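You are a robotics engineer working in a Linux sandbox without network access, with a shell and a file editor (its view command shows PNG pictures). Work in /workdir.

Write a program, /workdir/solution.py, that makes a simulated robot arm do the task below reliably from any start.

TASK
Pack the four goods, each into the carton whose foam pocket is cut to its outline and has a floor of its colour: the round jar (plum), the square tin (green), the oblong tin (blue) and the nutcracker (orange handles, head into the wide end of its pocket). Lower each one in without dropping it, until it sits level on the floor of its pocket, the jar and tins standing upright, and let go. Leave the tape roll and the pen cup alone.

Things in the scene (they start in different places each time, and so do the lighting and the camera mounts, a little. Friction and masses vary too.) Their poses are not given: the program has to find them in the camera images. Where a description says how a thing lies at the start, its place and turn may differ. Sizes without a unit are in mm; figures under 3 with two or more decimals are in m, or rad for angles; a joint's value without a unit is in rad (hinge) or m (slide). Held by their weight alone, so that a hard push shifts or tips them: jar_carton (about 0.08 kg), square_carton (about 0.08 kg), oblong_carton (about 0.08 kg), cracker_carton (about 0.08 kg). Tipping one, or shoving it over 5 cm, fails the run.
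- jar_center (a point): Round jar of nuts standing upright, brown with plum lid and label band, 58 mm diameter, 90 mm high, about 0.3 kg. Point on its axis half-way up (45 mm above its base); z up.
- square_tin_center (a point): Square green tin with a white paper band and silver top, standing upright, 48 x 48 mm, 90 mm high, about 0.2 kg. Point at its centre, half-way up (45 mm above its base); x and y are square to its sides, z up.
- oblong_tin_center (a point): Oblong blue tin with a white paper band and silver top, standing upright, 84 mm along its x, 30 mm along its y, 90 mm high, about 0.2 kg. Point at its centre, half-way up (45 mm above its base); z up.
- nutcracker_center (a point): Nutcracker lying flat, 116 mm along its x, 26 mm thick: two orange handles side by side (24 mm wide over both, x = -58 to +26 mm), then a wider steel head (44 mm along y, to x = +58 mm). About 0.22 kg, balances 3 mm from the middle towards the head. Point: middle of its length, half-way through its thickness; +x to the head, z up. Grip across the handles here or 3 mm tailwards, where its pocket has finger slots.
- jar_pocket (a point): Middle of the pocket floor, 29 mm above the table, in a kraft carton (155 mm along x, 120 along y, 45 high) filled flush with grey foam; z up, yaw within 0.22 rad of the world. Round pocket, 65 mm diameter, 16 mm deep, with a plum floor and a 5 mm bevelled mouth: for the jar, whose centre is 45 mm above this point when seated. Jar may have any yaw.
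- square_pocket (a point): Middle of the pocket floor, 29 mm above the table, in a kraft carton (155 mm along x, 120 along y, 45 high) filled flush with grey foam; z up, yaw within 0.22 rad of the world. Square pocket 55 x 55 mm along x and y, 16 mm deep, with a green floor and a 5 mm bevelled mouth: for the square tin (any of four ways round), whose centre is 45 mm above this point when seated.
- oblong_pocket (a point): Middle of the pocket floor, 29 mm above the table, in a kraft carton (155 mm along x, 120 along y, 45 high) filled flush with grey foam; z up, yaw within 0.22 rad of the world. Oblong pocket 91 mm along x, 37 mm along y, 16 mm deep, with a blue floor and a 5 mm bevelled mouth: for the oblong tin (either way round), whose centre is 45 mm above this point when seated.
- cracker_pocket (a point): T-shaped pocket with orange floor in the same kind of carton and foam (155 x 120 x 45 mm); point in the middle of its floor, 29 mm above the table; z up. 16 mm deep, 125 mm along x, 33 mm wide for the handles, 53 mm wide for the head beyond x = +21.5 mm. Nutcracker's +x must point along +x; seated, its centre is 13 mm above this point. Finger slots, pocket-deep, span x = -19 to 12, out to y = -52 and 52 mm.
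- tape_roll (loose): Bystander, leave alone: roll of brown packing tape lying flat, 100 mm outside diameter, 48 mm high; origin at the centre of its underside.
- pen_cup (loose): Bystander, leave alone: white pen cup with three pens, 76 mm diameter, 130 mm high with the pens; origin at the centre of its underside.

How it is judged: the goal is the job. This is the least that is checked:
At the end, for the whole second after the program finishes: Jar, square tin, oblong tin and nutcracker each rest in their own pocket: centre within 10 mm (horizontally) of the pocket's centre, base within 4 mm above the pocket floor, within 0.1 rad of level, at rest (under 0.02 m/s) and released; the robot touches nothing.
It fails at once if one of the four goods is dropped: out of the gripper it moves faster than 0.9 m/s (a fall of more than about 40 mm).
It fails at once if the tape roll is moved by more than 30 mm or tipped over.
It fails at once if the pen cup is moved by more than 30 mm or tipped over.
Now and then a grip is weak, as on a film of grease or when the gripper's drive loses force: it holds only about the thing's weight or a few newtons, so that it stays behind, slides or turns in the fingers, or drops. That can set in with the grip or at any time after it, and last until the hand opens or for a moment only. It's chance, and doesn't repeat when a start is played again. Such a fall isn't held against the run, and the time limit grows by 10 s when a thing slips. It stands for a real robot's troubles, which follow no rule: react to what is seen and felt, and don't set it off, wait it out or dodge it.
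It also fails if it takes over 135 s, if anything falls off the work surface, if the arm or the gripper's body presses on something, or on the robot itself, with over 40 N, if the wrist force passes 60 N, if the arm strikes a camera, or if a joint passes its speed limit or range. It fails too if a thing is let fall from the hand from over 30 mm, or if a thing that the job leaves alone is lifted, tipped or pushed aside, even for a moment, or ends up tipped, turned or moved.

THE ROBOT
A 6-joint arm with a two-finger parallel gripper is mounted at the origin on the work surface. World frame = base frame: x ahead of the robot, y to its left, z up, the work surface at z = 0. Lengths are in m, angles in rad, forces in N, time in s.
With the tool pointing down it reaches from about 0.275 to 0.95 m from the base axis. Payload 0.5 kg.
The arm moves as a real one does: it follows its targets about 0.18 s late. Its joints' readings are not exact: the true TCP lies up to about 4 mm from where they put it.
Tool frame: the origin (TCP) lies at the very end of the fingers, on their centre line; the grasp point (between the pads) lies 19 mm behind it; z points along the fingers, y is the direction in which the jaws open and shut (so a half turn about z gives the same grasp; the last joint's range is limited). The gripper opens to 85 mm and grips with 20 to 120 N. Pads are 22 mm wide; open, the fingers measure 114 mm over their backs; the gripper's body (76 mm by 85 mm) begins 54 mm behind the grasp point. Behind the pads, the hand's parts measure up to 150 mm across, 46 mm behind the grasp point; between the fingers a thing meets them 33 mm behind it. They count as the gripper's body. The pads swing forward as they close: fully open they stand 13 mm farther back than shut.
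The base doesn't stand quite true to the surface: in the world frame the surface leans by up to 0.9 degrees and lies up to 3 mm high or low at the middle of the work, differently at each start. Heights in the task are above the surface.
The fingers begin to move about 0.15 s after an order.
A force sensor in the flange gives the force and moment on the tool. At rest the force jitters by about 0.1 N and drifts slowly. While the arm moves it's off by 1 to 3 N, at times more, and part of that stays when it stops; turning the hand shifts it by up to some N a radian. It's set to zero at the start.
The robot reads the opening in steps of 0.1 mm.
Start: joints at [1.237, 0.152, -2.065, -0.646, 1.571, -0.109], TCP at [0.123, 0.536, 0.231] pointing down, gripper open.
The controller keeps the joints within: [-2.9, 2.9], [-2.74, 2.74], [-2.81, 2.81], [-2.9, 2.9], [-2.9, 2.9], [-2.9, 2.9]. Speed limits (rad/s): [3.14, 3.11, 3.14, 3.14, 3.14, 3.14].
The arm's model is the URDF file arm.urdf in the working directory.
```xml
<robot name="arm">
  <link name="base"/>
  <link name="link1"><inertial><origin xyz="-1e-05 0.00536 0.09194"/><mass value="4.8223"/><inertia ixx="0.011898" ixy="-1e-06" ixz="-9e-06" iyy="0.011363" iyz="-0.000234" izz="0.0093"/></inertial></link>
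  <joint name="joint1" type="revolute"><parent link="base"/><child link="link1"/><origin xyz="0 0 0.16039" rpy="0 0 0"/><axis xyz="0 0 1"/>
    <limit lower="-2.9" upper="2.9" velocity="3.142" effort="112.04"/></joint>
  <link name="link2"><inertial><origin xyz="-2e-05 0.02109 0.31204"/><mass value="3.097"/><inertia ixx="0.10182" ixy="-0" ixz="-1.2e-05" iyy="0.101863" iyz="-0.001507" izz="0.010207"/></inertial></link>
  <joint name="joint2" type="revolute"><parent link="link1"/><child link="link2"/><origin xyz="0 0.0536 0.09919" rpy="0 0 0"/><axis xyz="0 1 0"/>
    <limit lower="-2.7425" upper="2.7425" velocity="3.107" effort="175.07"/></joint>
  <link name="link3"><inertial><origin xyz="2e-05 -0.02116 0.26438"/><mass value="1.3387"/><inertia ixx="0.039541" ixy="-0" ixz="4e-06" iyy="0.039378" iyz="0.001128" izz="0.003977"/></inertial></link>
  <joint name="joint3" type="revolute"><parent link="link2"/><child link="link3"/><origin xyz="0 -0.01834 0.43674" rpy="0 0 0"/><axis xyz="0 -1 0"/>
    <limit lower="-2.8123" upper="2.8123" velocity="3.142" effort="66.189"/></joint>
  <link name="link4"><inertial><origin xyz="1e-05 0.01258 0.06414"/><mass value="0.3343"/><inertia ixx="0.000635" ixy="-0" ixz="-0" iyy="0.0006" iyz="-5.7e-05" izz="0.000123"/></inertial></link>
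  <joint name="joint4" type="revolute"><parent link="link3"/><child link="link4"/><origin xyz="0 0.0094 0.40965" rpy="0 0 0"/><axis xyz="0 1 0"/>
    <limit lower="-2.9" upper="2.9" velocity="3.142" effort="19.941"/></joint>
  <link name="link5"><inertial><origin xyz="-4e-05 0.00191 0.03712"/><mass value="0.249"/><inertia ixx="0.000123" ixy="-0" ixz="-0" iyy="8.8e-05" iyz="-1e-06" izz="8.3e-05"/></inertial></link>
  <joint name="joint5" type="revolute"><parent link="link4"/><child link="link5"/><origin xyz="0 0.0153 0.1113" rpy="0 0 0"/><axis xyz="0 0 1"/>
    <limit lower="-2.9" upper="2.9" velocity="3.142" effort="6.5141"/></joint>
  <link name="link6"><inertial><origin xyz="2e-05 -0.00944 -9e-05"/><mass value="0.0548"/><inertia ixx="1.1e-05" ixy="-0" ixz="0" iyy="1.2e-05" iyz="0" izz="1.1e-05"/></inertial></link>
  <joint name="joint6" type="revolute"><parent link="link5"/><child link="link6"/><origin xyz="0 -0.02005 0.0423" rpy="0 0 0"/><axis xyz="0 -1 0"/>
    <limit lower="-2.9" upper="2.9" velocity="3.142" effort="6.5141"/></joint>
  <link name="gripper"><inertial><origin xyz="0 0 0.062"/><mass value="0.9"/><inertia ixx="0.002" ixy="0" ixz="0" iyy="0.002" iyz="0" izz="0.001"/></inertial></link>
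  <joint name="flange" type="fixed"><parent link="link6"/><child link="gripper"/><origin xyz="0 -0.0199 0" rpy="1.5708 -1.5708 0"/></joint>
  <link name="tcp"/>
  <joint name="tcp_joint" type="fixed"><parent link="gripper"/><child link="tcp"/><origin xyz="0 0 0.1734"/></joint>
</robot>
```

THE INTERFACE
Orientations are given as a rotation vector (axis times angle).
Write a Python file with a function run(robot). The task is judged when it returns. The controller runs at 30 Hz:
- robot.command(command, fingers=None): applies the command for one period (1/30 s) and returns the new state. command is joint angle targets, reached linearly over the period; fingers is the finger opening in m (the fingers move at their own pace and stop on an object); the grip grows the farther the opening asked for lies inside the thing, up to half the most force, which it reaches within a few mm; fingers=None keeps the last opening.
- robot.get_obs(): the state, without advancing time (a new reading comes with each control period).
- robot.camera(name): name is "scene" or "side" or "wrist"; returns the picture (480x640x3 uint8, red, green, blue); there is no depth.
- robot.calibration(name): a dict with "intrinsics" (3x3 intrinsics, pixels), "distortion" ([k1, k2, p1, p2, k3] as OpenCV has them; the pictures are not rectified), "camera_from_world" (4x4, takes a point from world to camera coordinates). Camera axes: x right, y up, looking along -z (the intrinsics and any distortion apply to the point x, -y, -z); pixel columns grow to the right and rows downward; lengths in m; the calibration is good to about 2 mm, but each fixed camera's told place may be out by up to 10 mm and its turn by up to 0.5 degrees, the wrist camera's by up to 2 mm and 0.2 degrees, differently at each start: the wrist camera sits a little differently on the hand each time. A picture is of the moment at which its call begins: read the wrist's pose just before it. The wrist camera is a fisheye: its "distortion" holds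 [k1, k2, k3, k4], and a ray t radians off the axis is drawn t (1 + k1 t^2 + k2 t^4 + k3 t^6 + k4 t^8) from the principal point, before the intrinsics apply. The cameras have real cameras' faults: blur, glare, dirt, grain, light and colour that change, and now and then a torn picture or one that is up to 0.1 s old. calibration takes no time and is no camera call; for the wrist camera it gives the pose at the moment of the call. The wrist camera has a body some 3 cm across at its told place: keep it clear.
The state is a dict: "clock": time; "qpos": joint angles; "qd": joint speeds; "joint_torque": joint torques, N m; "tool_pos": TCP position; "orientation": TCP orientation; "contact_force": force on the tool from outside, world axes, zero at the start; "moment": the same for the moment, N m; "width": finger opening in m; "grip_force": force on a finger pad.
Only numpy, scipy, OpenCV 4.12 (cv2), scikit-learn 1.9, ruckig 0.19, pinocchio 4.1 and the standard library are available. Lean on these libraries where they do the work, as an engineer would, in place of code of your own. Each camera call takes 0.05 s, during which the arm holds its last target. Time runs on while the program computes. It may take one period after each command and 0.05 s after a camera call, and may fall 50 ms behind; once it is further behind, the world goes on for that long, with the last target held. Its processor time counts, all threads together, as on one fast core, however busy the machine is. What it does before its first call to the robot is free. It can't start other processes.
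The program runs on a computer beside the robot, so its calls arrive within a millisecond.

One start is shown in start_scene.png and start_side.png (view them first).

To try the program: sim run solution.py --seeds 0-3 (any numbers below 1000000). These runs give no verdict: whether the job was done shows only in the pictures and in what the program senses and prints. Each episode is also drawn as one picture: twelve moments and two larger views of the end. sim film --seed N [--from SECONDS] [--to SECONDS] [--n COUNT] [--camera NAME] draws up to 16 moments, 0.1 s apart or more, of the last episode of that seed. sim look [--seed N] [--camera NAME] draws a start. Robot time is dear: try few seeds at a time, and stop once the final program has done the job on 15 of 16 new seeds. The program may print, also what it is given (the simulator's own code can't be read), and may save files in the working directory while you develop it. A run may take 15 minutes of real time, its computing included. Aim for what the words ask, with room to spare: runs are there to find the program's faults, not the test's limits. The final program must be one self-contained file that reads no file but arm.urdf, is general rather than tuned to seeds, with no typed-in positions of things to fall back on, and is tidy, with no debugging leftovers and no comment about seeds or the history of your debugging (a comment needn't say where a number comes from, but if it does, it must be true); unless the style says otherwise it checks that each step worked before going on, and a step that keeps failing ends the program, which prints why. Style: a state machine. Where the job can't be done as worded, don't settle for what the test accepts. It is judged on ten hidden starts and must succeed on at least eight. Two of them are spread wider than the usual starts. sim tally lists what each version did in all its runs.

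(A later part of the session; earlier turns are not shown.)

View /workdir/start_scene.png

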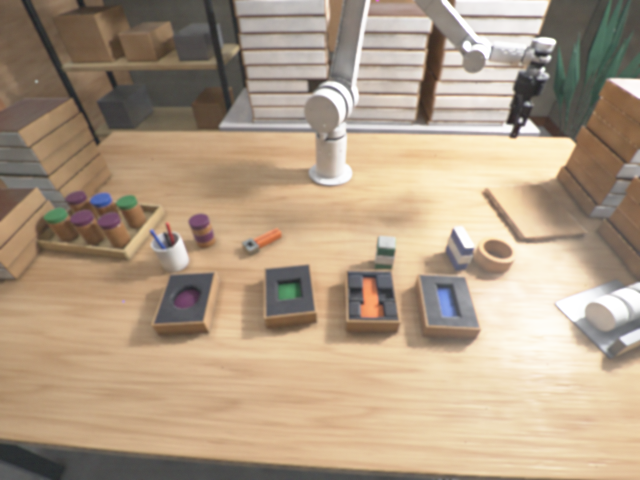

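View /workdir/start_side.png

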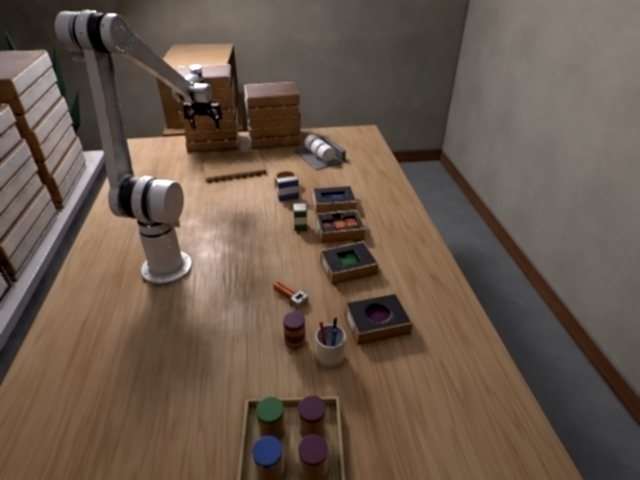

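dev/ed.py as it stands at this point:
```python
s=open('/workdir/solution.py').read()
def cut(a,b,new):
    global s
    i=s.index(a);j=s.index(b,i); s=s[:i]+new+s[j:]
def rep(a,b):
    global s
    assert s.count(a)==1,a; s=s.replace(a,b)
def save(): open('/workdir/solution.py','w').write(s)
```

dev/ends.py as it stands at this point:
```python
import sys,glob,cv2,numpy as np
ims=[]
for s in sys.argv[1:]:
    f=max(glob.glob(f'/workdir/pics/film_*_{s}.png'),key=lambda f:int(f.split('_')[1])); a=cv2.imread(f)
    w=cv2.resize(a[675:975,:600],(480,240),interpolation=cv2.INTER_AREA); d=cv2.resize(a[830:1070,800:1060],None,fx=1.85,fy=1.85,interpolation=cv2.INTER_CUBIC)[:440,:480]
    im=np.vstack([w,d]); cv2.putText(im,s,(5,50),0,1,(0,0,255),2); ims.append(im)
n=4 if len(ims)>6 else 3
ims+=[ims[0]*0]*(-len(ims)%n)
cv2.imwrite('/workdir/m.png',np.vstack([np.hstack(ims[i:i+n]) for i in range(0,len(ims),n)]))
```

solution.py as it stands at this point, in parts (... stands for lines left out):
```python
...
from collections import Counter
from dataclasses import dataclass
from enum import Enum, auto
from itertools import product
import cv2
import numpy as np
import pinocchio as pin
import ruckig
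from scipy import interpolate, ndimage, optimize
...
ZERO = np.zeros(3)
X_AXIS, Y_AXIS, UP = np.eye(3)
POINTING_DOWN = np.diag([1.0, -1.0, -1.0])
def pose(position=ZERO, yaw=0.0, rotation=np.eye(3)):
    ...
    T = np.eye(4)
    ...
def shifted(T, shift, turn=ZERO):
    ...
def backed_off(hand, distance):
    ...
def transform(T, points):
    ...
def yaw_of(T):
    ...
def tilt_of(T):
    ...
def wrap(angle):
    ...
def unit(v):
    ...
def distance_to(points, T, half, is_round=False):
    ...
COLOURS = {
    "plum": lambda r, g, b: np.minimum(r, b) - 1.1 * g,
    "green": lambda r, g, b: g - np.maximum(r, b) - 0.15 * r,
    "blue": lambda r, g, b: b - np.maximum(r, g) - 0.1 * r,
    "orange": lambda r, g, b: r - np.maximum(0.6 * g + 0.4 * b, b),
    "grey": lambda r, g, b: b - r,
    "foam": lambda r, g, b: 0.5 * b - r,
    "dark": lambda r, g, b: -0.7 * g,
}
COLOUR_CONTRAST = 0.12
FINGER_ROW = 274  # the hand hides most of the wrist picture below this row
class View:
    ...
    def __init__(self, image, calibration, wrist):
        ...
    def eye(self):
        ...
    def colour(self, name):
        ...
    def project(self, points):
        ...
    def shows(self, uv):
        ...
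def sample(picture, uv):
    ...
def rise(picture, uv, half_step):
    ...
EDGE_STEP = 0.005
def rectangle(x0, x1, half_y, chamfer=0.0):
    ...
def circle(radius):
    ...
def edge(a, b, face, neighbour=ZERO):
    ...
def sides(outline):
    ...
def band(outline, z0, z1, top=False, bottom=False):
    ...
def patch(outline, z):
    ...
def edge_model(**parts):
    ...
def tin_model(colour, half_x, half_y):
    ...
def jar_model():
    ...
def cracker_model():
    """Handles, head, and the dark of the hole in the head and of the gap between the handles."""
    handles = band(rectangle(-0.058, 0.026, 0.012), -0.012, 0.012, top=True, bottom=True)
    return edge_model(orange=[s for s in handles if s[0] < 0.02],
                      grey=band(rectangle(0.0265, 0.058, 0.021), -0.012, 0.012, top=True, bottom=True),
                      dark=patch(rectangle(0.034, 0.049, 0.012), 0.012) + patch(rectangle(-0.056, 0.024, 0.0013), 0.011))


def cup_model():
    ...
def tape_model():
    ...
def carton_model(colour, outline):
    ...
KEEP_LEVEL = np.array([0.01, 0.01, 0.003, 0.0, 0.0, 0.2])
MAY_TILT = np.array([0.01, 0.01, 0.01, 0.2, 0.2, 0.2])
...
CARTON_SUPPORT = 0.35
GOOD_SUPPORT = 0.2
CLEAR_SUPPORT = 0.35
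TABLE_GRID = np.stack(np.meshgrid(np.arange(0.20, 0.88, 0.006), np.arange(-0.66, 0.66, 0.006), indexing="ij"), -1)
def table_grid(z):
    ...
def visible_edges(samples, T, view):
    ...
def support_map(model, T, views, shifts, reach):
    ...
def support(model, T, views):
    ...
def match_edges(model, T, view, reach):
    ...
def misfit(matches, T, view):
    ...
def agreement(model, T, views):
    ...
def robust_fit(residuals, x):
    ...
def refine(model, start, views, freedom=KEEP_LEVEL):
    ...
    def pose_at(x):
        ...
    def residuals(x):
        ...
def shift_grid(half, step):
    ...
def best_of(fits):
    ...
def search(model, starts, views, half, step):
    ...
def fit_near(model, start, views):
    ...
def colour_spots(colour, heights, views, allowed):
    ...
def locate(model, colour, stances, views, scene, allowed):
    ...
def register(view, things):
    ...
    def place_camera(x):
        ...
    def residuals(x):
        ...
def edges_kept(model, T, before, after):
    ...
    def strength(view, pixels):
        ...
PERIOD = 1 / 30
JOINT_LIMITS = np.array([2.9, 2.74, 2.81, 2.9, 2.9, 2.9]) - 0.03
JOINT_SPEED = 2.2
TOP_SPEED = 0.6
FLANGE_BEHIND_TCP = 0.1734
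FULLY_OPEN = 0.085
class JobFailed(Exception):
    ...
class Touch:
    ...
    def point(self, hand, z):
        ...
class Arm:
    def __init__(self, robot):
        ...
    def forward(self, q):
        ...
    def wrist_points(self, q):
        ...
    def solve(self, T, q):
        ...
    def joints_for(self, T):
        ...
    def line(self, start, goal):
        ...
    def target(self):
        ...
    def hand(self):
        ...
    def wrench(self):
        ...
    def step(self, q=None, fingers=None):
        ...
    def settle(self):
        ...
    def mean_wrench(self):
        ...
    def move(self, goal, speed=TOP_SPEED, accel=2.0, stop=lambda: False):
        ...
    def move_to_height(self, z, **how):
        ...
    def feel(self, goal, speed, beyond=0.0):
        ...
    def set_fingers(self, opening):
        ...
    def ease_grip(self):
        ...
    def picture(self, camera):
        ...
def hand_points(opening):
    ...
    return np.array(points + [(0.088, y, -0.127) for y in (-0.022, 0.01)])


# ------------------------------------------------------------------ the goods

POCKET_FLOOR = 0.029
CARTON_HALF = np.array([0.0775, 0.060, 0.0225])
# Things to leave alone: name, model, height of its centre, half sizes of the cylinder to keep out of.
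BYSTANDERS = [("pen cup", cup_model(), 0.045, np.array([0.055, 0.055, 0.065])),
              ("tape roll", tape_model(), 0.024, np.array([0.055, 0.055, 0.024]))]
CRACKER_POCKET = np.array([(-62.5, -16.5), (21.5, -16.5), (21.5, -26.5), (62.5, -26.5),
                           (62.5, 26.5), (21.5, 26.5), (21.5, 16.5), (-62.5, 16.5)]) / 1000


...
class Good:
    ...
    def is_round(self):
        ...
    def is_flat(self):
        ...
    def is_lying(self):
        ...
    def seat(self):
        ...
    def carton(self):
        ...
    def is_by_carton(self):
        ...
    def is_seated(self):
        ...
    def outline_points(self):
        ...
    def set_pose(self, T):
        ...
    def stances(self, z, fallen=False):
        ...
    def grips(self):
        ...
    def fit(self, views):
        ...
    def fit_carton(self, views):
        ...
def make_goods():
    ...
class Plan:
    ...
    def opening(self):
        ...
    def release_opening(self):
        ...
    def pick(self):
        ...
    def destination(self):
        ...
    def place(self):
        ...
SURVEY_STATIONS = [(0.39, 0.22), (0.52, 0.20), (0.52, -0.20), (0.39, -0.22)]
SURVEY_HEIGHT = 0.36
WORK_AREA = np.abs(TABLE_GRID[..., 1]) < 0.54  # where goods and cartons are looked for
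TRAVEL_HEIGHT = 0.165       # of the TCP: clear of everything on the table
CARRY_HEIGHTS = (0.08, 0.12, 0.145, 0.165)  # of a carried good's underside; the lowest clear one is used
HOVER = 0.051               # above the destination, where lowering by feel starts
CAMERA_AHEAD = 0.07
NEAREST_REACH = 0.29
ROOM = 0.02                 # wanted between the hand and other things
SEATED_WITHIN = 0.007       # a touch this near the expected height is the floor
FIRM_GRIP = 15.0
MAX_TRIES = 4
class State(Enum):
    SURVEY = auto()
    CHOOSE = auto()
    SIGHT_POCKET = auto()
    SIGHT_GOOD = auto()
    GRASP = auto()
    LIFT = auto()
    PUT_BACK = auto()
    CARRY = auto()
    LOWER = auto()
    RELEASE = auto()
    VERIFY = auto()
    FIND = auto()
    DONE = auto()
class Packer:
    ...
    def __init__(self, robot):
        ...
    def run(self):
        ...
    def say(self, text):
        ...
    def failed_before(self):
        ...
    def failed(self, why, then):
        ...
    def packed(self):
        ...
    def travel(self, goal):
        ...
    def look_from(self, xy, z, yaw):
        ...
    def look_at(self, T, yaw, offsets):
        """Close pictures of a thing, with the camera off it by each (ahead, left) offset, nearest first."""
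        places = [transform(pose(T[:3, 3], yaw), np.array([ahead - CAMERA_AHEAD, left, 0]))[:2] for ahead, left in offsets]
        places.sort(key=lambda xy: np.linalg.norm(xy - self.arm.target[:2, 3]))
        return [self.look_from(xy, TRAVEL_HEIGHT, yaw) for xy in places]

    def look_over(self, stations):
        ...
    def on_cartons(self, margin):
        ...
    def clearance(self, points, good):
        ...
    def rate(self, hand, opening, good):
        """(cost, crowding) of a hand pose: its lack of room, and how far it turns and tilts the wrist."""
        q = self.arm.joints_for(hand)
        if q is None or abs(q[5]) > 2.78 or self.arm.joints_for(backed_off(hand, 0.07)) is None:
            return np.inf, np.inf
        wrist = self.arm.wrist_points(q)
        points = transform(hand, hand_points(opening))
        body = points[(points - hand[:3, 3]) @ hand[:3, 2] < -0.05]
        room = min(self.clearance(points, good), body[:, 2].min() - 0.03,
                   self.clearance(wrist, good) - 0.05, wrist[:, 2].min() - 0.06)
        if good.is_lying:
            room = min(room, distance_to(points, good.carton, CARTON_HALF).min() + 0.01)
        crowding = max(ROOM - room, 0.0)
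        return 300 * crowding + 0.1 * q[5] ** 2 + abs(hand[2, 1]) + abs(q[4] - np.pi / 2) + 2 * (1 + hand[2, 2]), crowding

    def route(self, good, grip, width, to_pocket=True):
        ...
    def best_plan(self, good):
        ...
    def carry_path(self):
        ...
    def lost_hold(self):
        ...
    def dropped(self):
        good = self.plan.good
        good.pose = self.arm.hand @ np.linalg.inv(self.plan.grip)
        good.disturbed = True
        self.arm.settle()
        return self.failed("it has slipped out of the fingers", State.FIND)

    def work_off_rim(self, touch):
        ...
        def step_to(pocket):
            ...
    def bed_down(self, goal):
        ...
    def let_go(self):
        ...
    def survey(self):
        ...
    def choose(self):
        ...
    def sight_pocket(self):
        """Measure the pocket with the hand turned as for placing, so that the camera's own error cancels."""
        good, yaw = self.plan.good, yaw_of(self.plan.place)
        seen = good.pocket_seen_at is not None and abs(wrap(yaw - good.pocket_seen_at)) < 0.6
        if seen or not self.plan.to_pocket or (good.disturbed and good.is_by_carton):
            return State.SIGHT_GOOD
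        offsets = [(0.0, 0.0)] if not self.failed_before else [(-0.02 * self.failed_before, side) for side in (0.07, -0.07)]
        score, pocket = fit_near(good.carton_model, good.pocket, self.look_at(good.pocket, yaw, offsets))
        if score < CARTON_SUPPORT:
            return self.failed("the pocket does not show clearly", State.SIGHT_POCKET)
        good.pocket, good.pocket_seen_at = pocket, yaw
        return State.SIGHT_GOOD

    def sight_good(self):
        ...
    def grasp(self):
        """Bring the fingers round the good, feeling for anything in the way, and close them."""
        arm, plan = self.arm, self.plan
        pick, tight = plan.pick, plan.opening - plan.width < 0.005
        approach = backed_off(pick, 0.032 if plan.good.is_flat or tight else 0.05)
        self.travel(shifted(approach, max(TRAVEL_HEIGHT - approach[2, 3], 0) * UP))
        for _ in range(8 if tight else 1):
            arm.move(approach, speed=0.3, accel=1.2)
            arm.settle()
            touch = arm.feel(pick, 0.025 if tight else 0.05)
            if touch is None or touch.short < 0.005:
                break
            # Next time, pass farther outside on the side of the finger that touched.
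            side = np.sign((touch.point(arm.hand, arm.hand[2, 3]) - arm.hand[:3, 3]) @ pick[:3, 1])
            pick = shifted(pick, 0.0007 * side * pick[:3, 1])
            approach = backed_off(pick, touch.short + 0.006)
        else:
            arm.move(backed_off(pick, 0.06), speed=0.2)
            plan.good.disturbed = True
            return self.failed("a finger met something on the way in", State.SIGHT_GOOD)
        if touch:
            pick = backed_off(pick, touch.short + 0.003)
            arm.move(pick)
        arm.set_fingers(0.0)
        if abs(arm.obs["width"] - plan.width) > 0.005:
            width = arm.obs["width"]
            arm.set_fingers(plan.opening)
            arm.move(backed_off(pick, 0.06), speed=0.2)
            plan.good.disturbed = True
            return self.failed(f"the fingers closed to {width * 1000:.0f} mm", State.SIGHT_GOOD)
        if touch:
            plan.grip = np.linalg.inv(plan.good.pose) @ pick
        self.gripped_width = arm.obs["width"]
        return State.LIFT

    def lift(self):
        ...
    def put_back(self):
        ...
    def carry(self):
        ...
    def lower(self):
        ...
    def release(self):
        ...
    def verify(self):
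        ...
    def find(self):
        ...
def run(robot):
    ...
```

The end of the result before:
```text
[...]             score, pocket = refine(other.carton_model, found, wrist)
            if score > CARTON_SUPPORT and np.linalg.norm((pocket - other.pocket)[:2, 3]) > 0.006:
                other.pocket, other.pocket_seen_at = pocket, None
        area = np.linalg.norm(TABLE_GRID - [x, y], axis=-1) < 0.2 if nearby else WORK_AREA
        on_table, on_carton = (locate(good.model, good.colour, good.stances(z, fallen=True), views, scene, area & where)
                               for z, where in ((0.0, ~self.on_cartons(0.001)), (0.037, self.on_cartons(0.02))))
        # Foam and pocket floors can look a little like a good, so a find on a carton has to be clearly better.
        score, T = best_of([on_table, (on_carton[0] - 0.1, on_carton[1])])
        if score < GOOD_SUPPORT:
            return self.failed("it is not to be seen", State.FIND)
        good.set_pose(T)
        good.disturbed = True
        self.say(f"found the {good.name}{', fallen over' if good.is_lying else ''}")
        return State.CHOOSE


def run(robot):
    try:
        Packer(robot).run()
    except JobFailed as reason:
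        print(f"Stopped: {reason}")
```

```bash
cd /workdir/dev; python - <<'E'
from ed import *
rep('''        good.disturbed = True
        self.arm.settle()
        return self.failed("it has slipped out''','''        for other in self.goods:  # it may have hit a neighbour, which then needs another look
            if np.linalg.norm((other.pose - good.pose)[:2, 3]) < 0.11:
                other.disturbed, other.packed = True, False
        self.arm.settle()
        return self.failed("it has slipped out''')
rep('''    handles = band(rectangle(-0.058, 0.026, 0.012), -0.012, 0.012, top=True, bottom=True)
''','''    handles = band(rectangle(-0.058, 0.026, 0.012), -0.012, 0.012, top=True, bottom=True)
    hole, gap = patch(rectangle(0.034, 0.049, 0.012), 0.012), patch(rectangle(-0.056, 0.024, 0.0013), 0.011)
''')
rep("dark=patch(rectangle(0.034, 0.049, 0.012), 0.012) + patch(rectangle(-0.056, 0.024, 0.0013), 0.011))","dark=hole + gap)")
rep('''        places = [transform(pose(T[:3, 3], yaw), np.array([ahead - CAMERA_AHEAD, left, 0]))[:2] for ahead, left in offsets]
''','''        frame = pose(T[:3, 3], yaw)
        places = [transform(frame, np.array([ahead - CAMERA_AHEAD, left, 0]))[:2] for ahead, left in offsets]
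''')
rep('''        return 300 * crowding + 0.1 * q[5] ** 2 + abs(hand[2, 1]) + abs(q[4] - np.pi / 2) + 2 * (1 + hand[2, 2]), crowding
''','''        tilt = abs(hand[2, 1]) + abs(q[4] - np.pi / 2) + 2 * (1 + hand[2, 2])
        return 300 * crowding + 0.1 * q[5] ** 2 + tilt, crowding
''')
rep('''        offsets = [(0.0, 0.0)] if not self.failed_before else [(-0.02 * self.failed_before, side) for side in (0.07, -0.07)]
''','''        offsets = [(-0.02 * self.failed_before, side) for side in ((0.07, -0.07) if self.failed_before else (0.0,))]
''')
rep("# Things to leave alone: name, model, height of its centre, half sizes of the cylinder to keep out of.","# Things to leave alone: name, model, height of the model's origin, half sizes of the cylinder to keep out of.")
save()
E
cd ..; awk 'length>120' solution.py; sim run solution.py --seeds 100-107 | grep -v -e "is packed" -e printed; python dev/ends.py $(seq 100 107)
```

View /workdir/m.png

```text
seed 100: ran (83.19 s, 4.88 s of it while the program computed)
  peaks (forces smoothed over 0.04 s; joint_speed as a share of its limit): {'wrist_N': 9.53, 'joint_speed': 0.66}
     81.6 s  all four goods are packed
seed 101: ran (76.39 s, 3.44 s of it while the program computed)
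  peaks (forces smoothed over 0.04 s; joint_speed as a share of its limit): {'wrist_N': 7.59, 'joint_speed': 0.62}
     74.8 s  all four goods are packed
seed 102: ran (82.79 s, 4.81 s of it while the program computed)
  peaks (forces smoothed over 0.04 s; joint_speed as a share of its limit): {'wrist_N': 8.56, 'joint_speed': 0.51}
     81.2 s  all four goods are packed
seed 103: ran (79.24 s, 4.33 s of it while the program computed)
  peaks (forces smoothed over 0.04 s; joint_speed as a share of its limit): {'wrist_N': 9.5, 'joint_speed': 0.64}
     77.6 s  all four goods are packed
seed 104: ran (90.63 s, 5.25 s of it while the program computed)
  peaks (forces smoothed over 0.04 s; joint_speed as a share of its limit): {'wrist_N': 7.93, 'joint_speed': 0.61}
     52.8 s  LIFT oblong tin: it does not come along
     89.1 s  all four goods are packed
seed 105: ran (80.29 s, 5.51 s of it while the program computed)
  peaks (forces smoothed over 0.04 s; joint_speed as a share of its limit): {'wrist_N': 12.61, 'joint_speed': 0.63}
     78.8 s  all four goods are packed
seed 106: ran (78.69 s, 4.67 s of it while the program computed)
  peaks (forces smoothed over 0.04 s; joint_speed as a share of its limit): {'wrist_N': 8.61, 'joint_speed': 0.64}
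     77.1 s  all four goods are packed
seed 107: ran (80.98 s, 4.83 s of it while the program computed)
  peaks (forces smoothed over 0.04 s; joint_speed as a share of its limit): {'wrist_N': 7.5, 'joint_speed': 0.64}
     79.4 s  all four goods are packed
seed 100 drawn, picture: /workdir/pics/film_38_100.png
seed 101 drawn, picture: /workdir/pics/film_38_101.png
seed 102 drawn, picture: /workdir/pics/film_38_102.png
seed 103 drawn, picture: /workdir/pics/film_38_103.png
seed 104 drawn, picture: /workdir/pics/film_38_104.png
seed 105 drawn, picture: /workdir/pics/film_38_105.png
seed 106 drawn, picture: /workdir/pics/film_38_106.png
seed 107 drawn, picture: /workdir/pics/film_38_107.png
8 run
```

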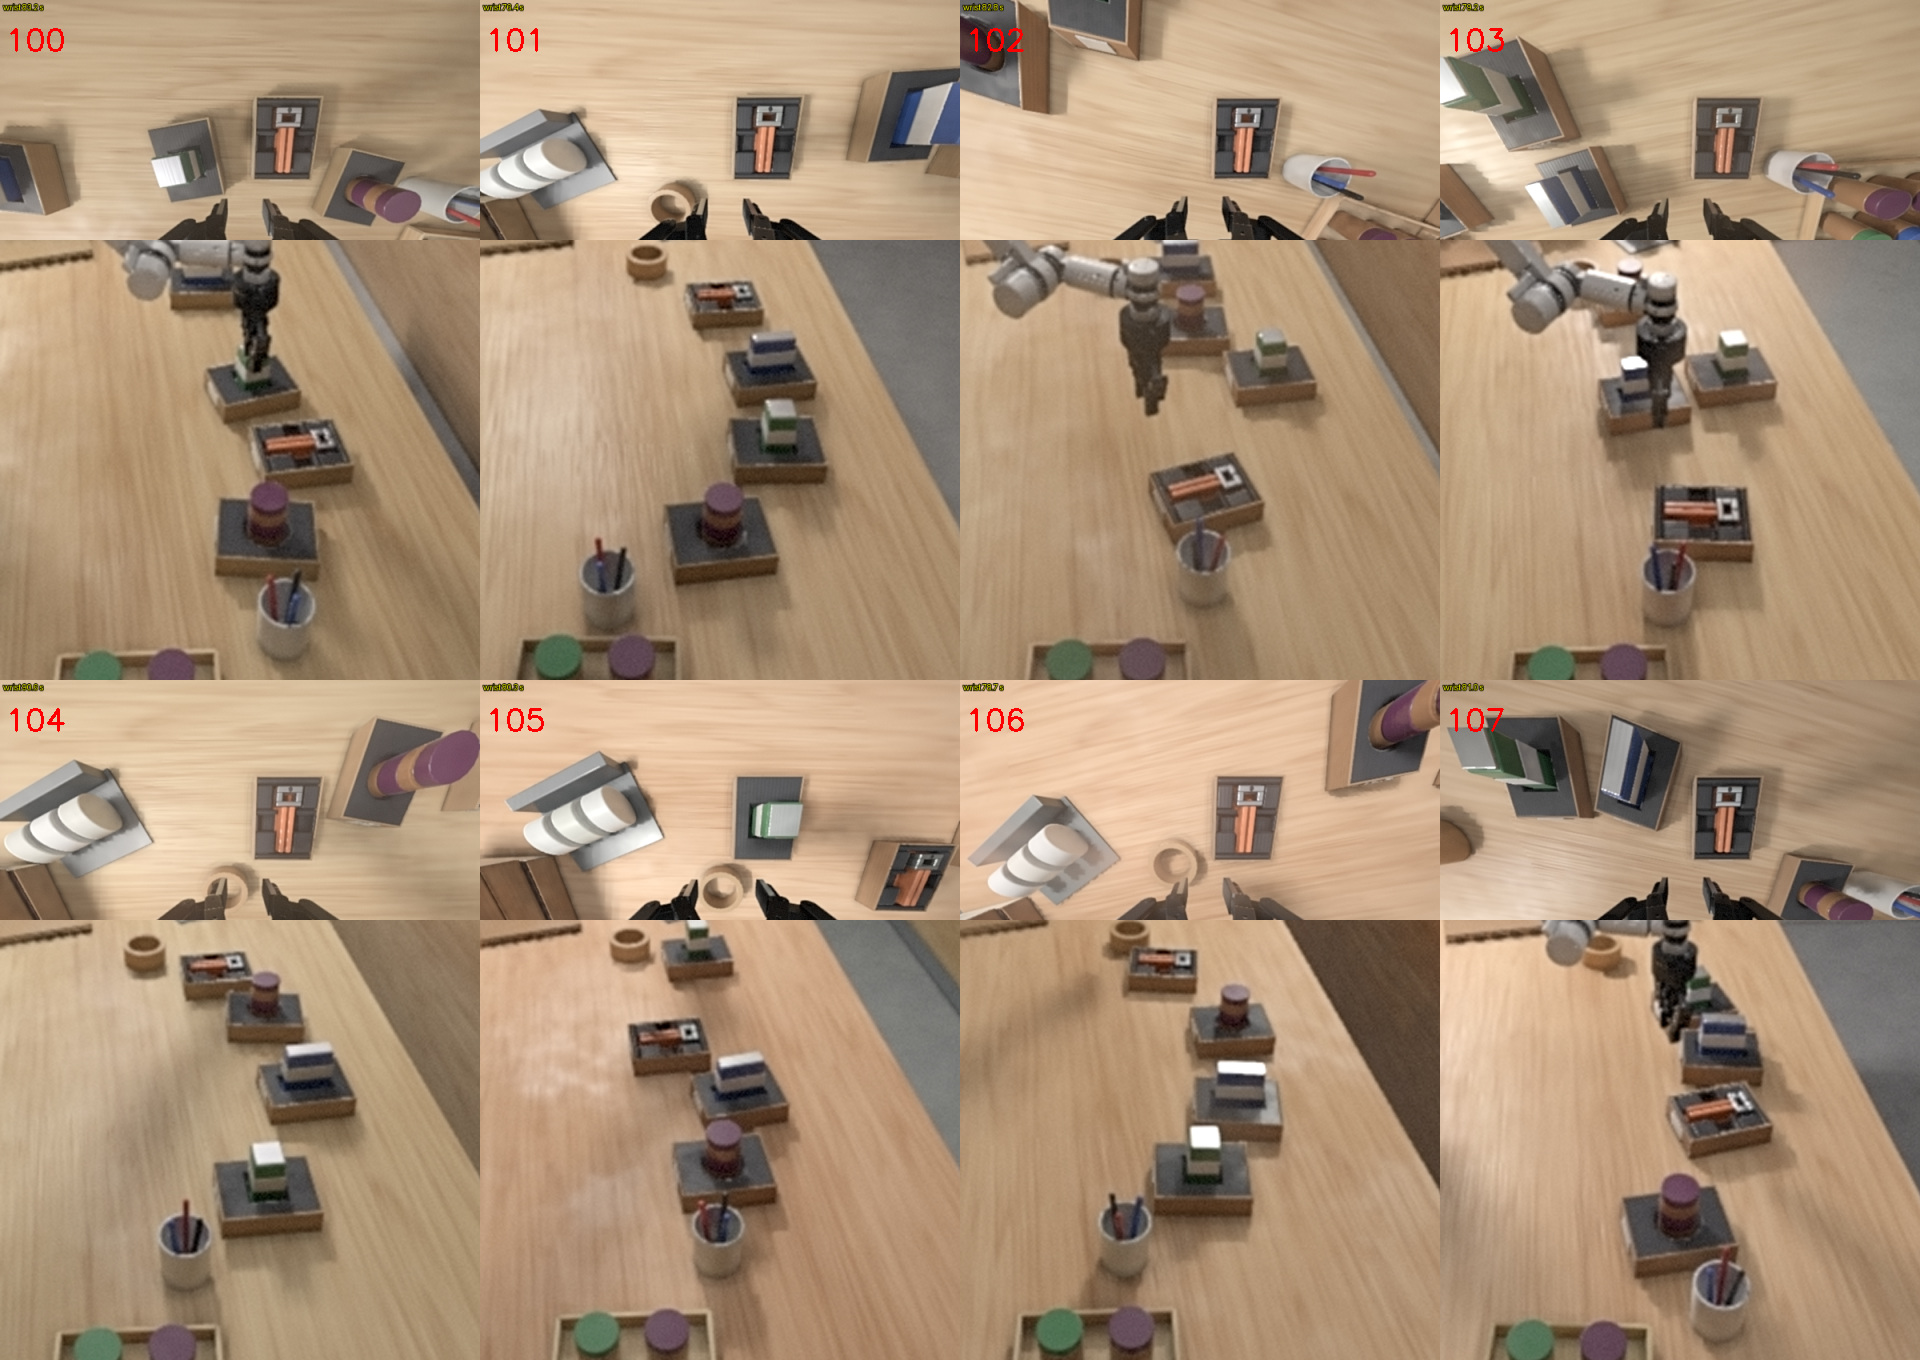

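```bash
cd /workdir; sim run solution.py --seeds 108-115 | grep -v -e "is packed" -e printed; python dev/ends.py $(seq 108 115); sim tally | tail -3
```

View /workdir/m.png

```text
seed 108: ran (92.22 s, 4.74 s of it while the program computed)
  peaks (forces smoothed over 0.04 s; joint_speed as a share of its limit): {'wrist_N': 8.91, 'joint_speed': 0.65}
     71.3 s  LIFT nutcracker: it does not come along
     90.7 s  all four goods are packed
seed 109: ran (78.11 s, 5.09 s of it while the program computed)
  peaks (forces smoothed over 0.04 s; joint_speed as a share of its limit): {'wrist_N': 9.93, 'joint_speed': 0.61}
     76.6 s  all four goods are packed
seed 110: ran (81.68 s, 4.6 s of it while the program computed)
  peaks (forces smoothed over 0.04 s; joint_speed as a share of its limit): {'wrist_N': 7.15, 'joint_speed': 0.5}
     80.1 s  all four goods are packed
seed 111: ran (80.43 s, 5.58 s of it while the program computed)
  peaks (forces smoothed over 0.04 s; joint_speed as a share of its limit): {'wrist_N': 9.78, 'joint_speed': 0.64}
     78.9 s  all four goods are packed
seed 112: ran (80.81 s, 4.29 s of it while the program computed)
  peaks (forces smoothed over 0.04 s; joint_speed as a share of its limit): {'wrist_N': 7.37, 'joint_speed': 0.67}
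     79.3 s  all four goods are packed
seed 113: ran (82.83 s, 5.38 s of it while the program computed)
  peaks (forces smoothed over 0.04 s; joint_speed as a share of its limit): {'wrist_N': 7.79, 'joint_speed': 0.66}
     81.3 s  all four goods are packed
seed 114: ran (92.76 s, 4.24 s of it while the program computed)
  peaks (forces smoothed over 0.04 s; joint_speed as a share of its limit): {'wrist_N': 9.88, 'joint_speed': 0.66}
     52.9 s  LIFT oblong tin: it does not come along
     91.2 s  all four goods are packed
seed 115: ran (82.53 s, 4.82 s of it while the program computed)
  peaks (forces smoothed over 0.04 s; joint_speed as a share of its limit): {'wrist_N': 8.56, 'joint_speed': 0.65}
     81.0 s  all four goods are packed
seed 108 drawn, picture: /workdir/pics/film_46_108.png
seed 109 drawn, picture: /workdir/pics/film_46_109.png
seed 110 drawn, picture: /workdir/pics/film_46_110.png
seed 111 drawn, picture: /workdir/pics/film_46_111.png
seed 112 drawn, picture: /workdir/pics/film_46_112.png
seed 113 drawn, picture: /workdir/pics/film_46_113.png
seed 114 drawn, picture: /workdir/pics/film_46_114.png
seed 115 drawn, picture: /workdir/pics/film_46_115.png
8 run
version 15, dev/run.py: 6 runs, on seeds 17-18,23,30-32; peak wrist force 27 N, highest fall 0 mm, largest shift of a thing to be left alone 0 mm
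version 16, dev/run.py: 1 runs, on seeds 0; peak wrist force 25 N, highest fall 0 mm, largest shift of a thing to be left alone 0 mm
version 17, solution.py as it stands: 16 runs, on seeds 100-115; peak wrist force 13 N, highest fall 0 mm, largest shift of a thing to be left alone 0 mm
```

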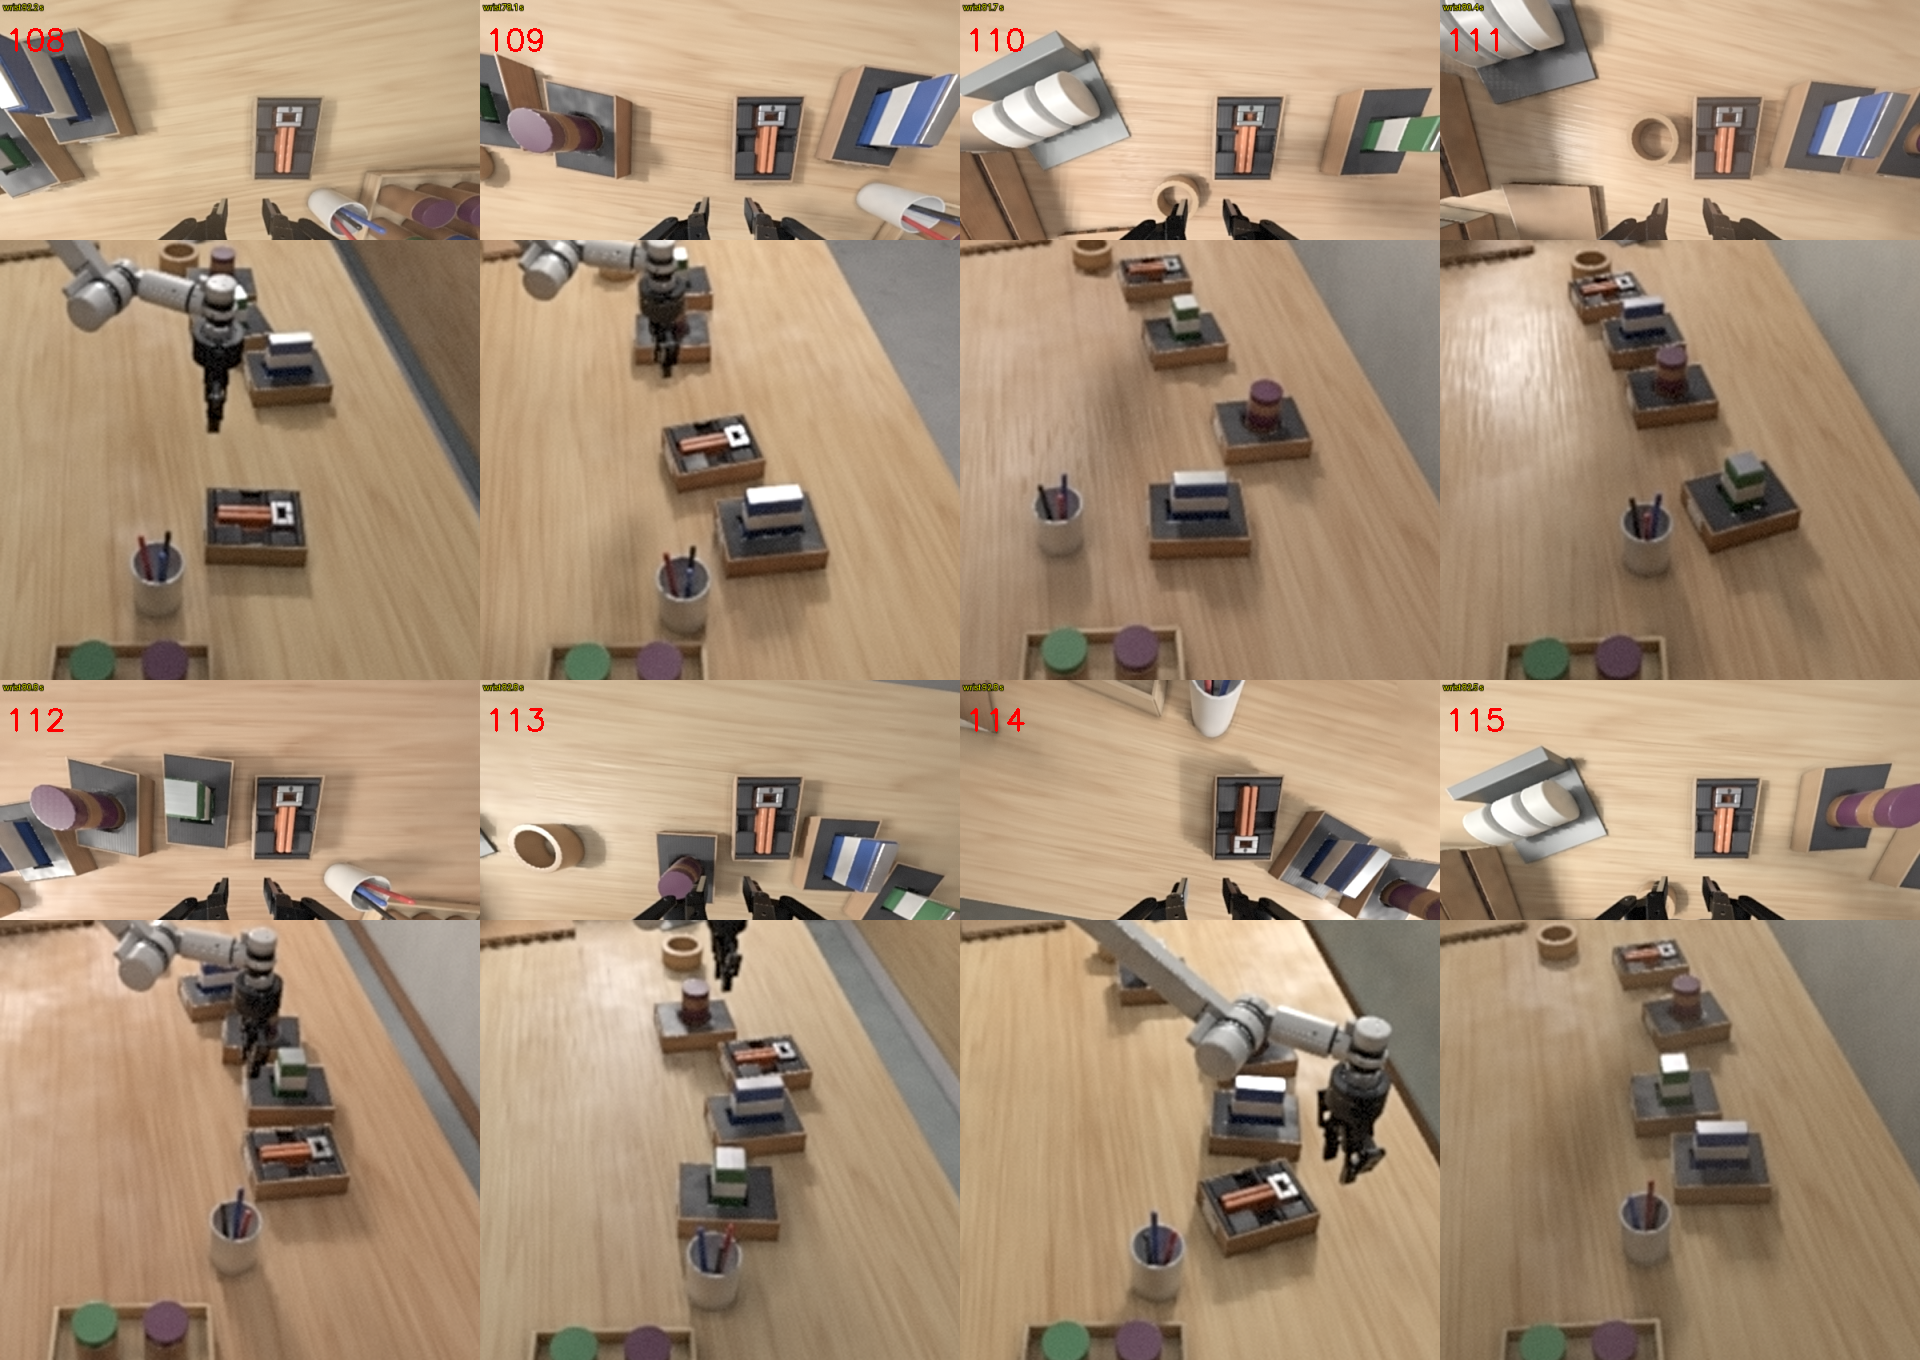

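```bash
cd /workdir; python - <<'E'
import glob,cv2,numpy as np
ims=[]
for s in range(100,116):
    a=cv2.imread(glob.glob(f'pics/film_*_{s}.png')[0])[450:675,900:1200][75:180,30:270]
    im=cv2.resize(a,None,fx=2,fy=2,interpolation=cv2.INTER_CUBIC); cv2.putText(im,str(s),(5,200),0,.7,(0,0,255),2); ims.append(im)
cv2.imwrite('m.png',np.vstack([np.hstack(ims[i:i+4]) for i in range(0,16,4)]))
E
grep -n -i -E "seed|debug|pickle|open\(|TODO" solution.py; grep -n "^import\|^from" solution.py; sim tally
```

View /workdir/m.png

```text
8:from collections import Counter
9:from dataclasses import dataclass
10:from enum import Enum, auto
11:from itertools import product
13:import cv2
14:import numpy as np
15:import pinocchio as pin
16:import ruckig
17:from scipy import interpolate, ndimage, optimize
versions 1-5: 14 runs
version 6, dev/run.py: 1 runs, on seeds 5; peak wrist force 16 N, highest fall 0 mm, largest shift of a thing to be left alone 0 mm
version 7, dev/run.py: 1 runs, on seeds 5; peak wrist force 29 N, highest fall 0 mm, largest shift of a thing to be left alone 0 mm
version 8, dev/run.py: 1 runs, on seeds 1; peak wrist force 13 N, highest fall 0 mm, largest shift of a thing to be left alone 0 mm
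version 9, dev/run.py: 1 runs, on seeds 1; peak wrist force 17 N, highest fall 0 mm, largest shift of a thing to be left alone 0 mm
version 10, dev/run.py: 1 runs, on seeds 1; peak wrist force 4 N, highest fall 0 mm, largest shift of a thing to be left alone 0 mm
version 11, dev/run.py: 1 runs, on seeds 1; peak wrist force 3 N, highest fall 0 mm, largest shift of a thing to be left alone 0 mm
version 12, dev/run.py: 1 runs, on seeds 1; peak wrist force 9 N, highest fall 0 mm, largest shift of a thing to be left alone 0 mm
version 13, dev/run.py: 1 runs, on seeds 4; peak wrist force 2 N, highest fall 0 mm, largest shift of a thing to be left alone 0 mm
version 14, dev/run.py: 1 runs, on seeds 4; peak wrist force 13 N, highest fall 0 mm, largest shift of a thing to be left alone 0 mm
version 15, dev/run.py: 6 runs, on seeds 17-18,23,30-32; peak wrist force 27 N, highest fall 0 mm, largest shift of a thing to be left alone 0 mm
version 16, dev/run.py: 1 runs, on seeds 0; peak wrist force 25 N, highest fall 0 mm, largest shift of a thing to be left alone 0 mm
version 17, solution.py as it stands: 16 runs, on seeds 100-115; peak wrist force 13 N, highest fall 0 mm, largest shift of a thing to be left alone 0 mm
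```

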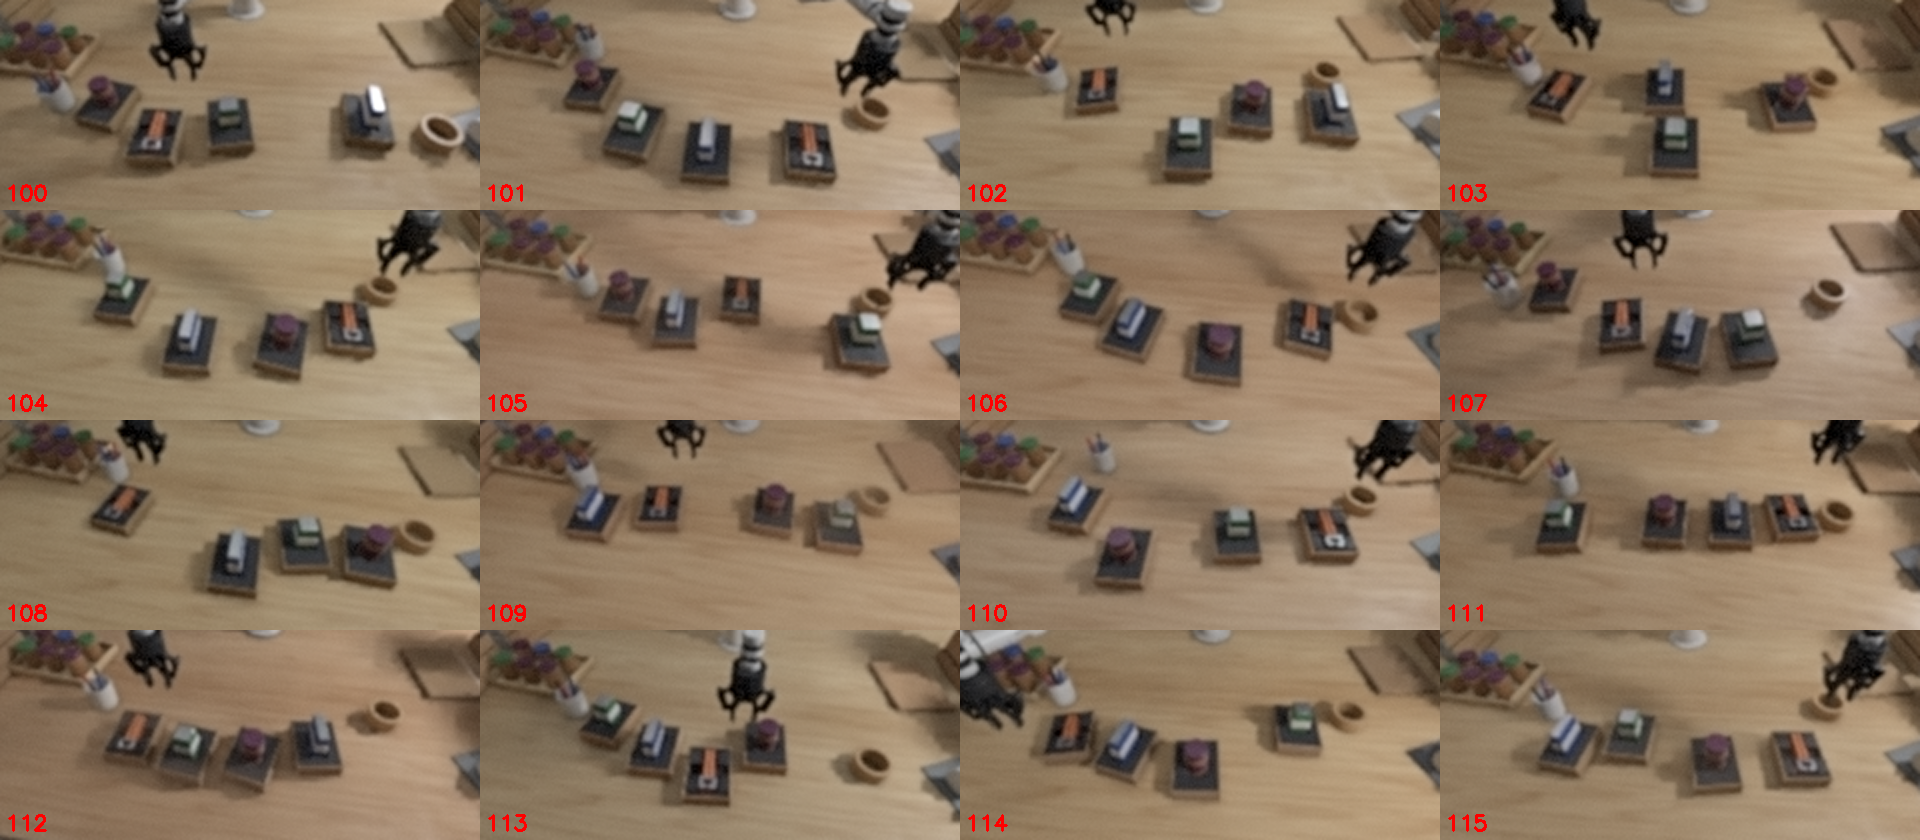

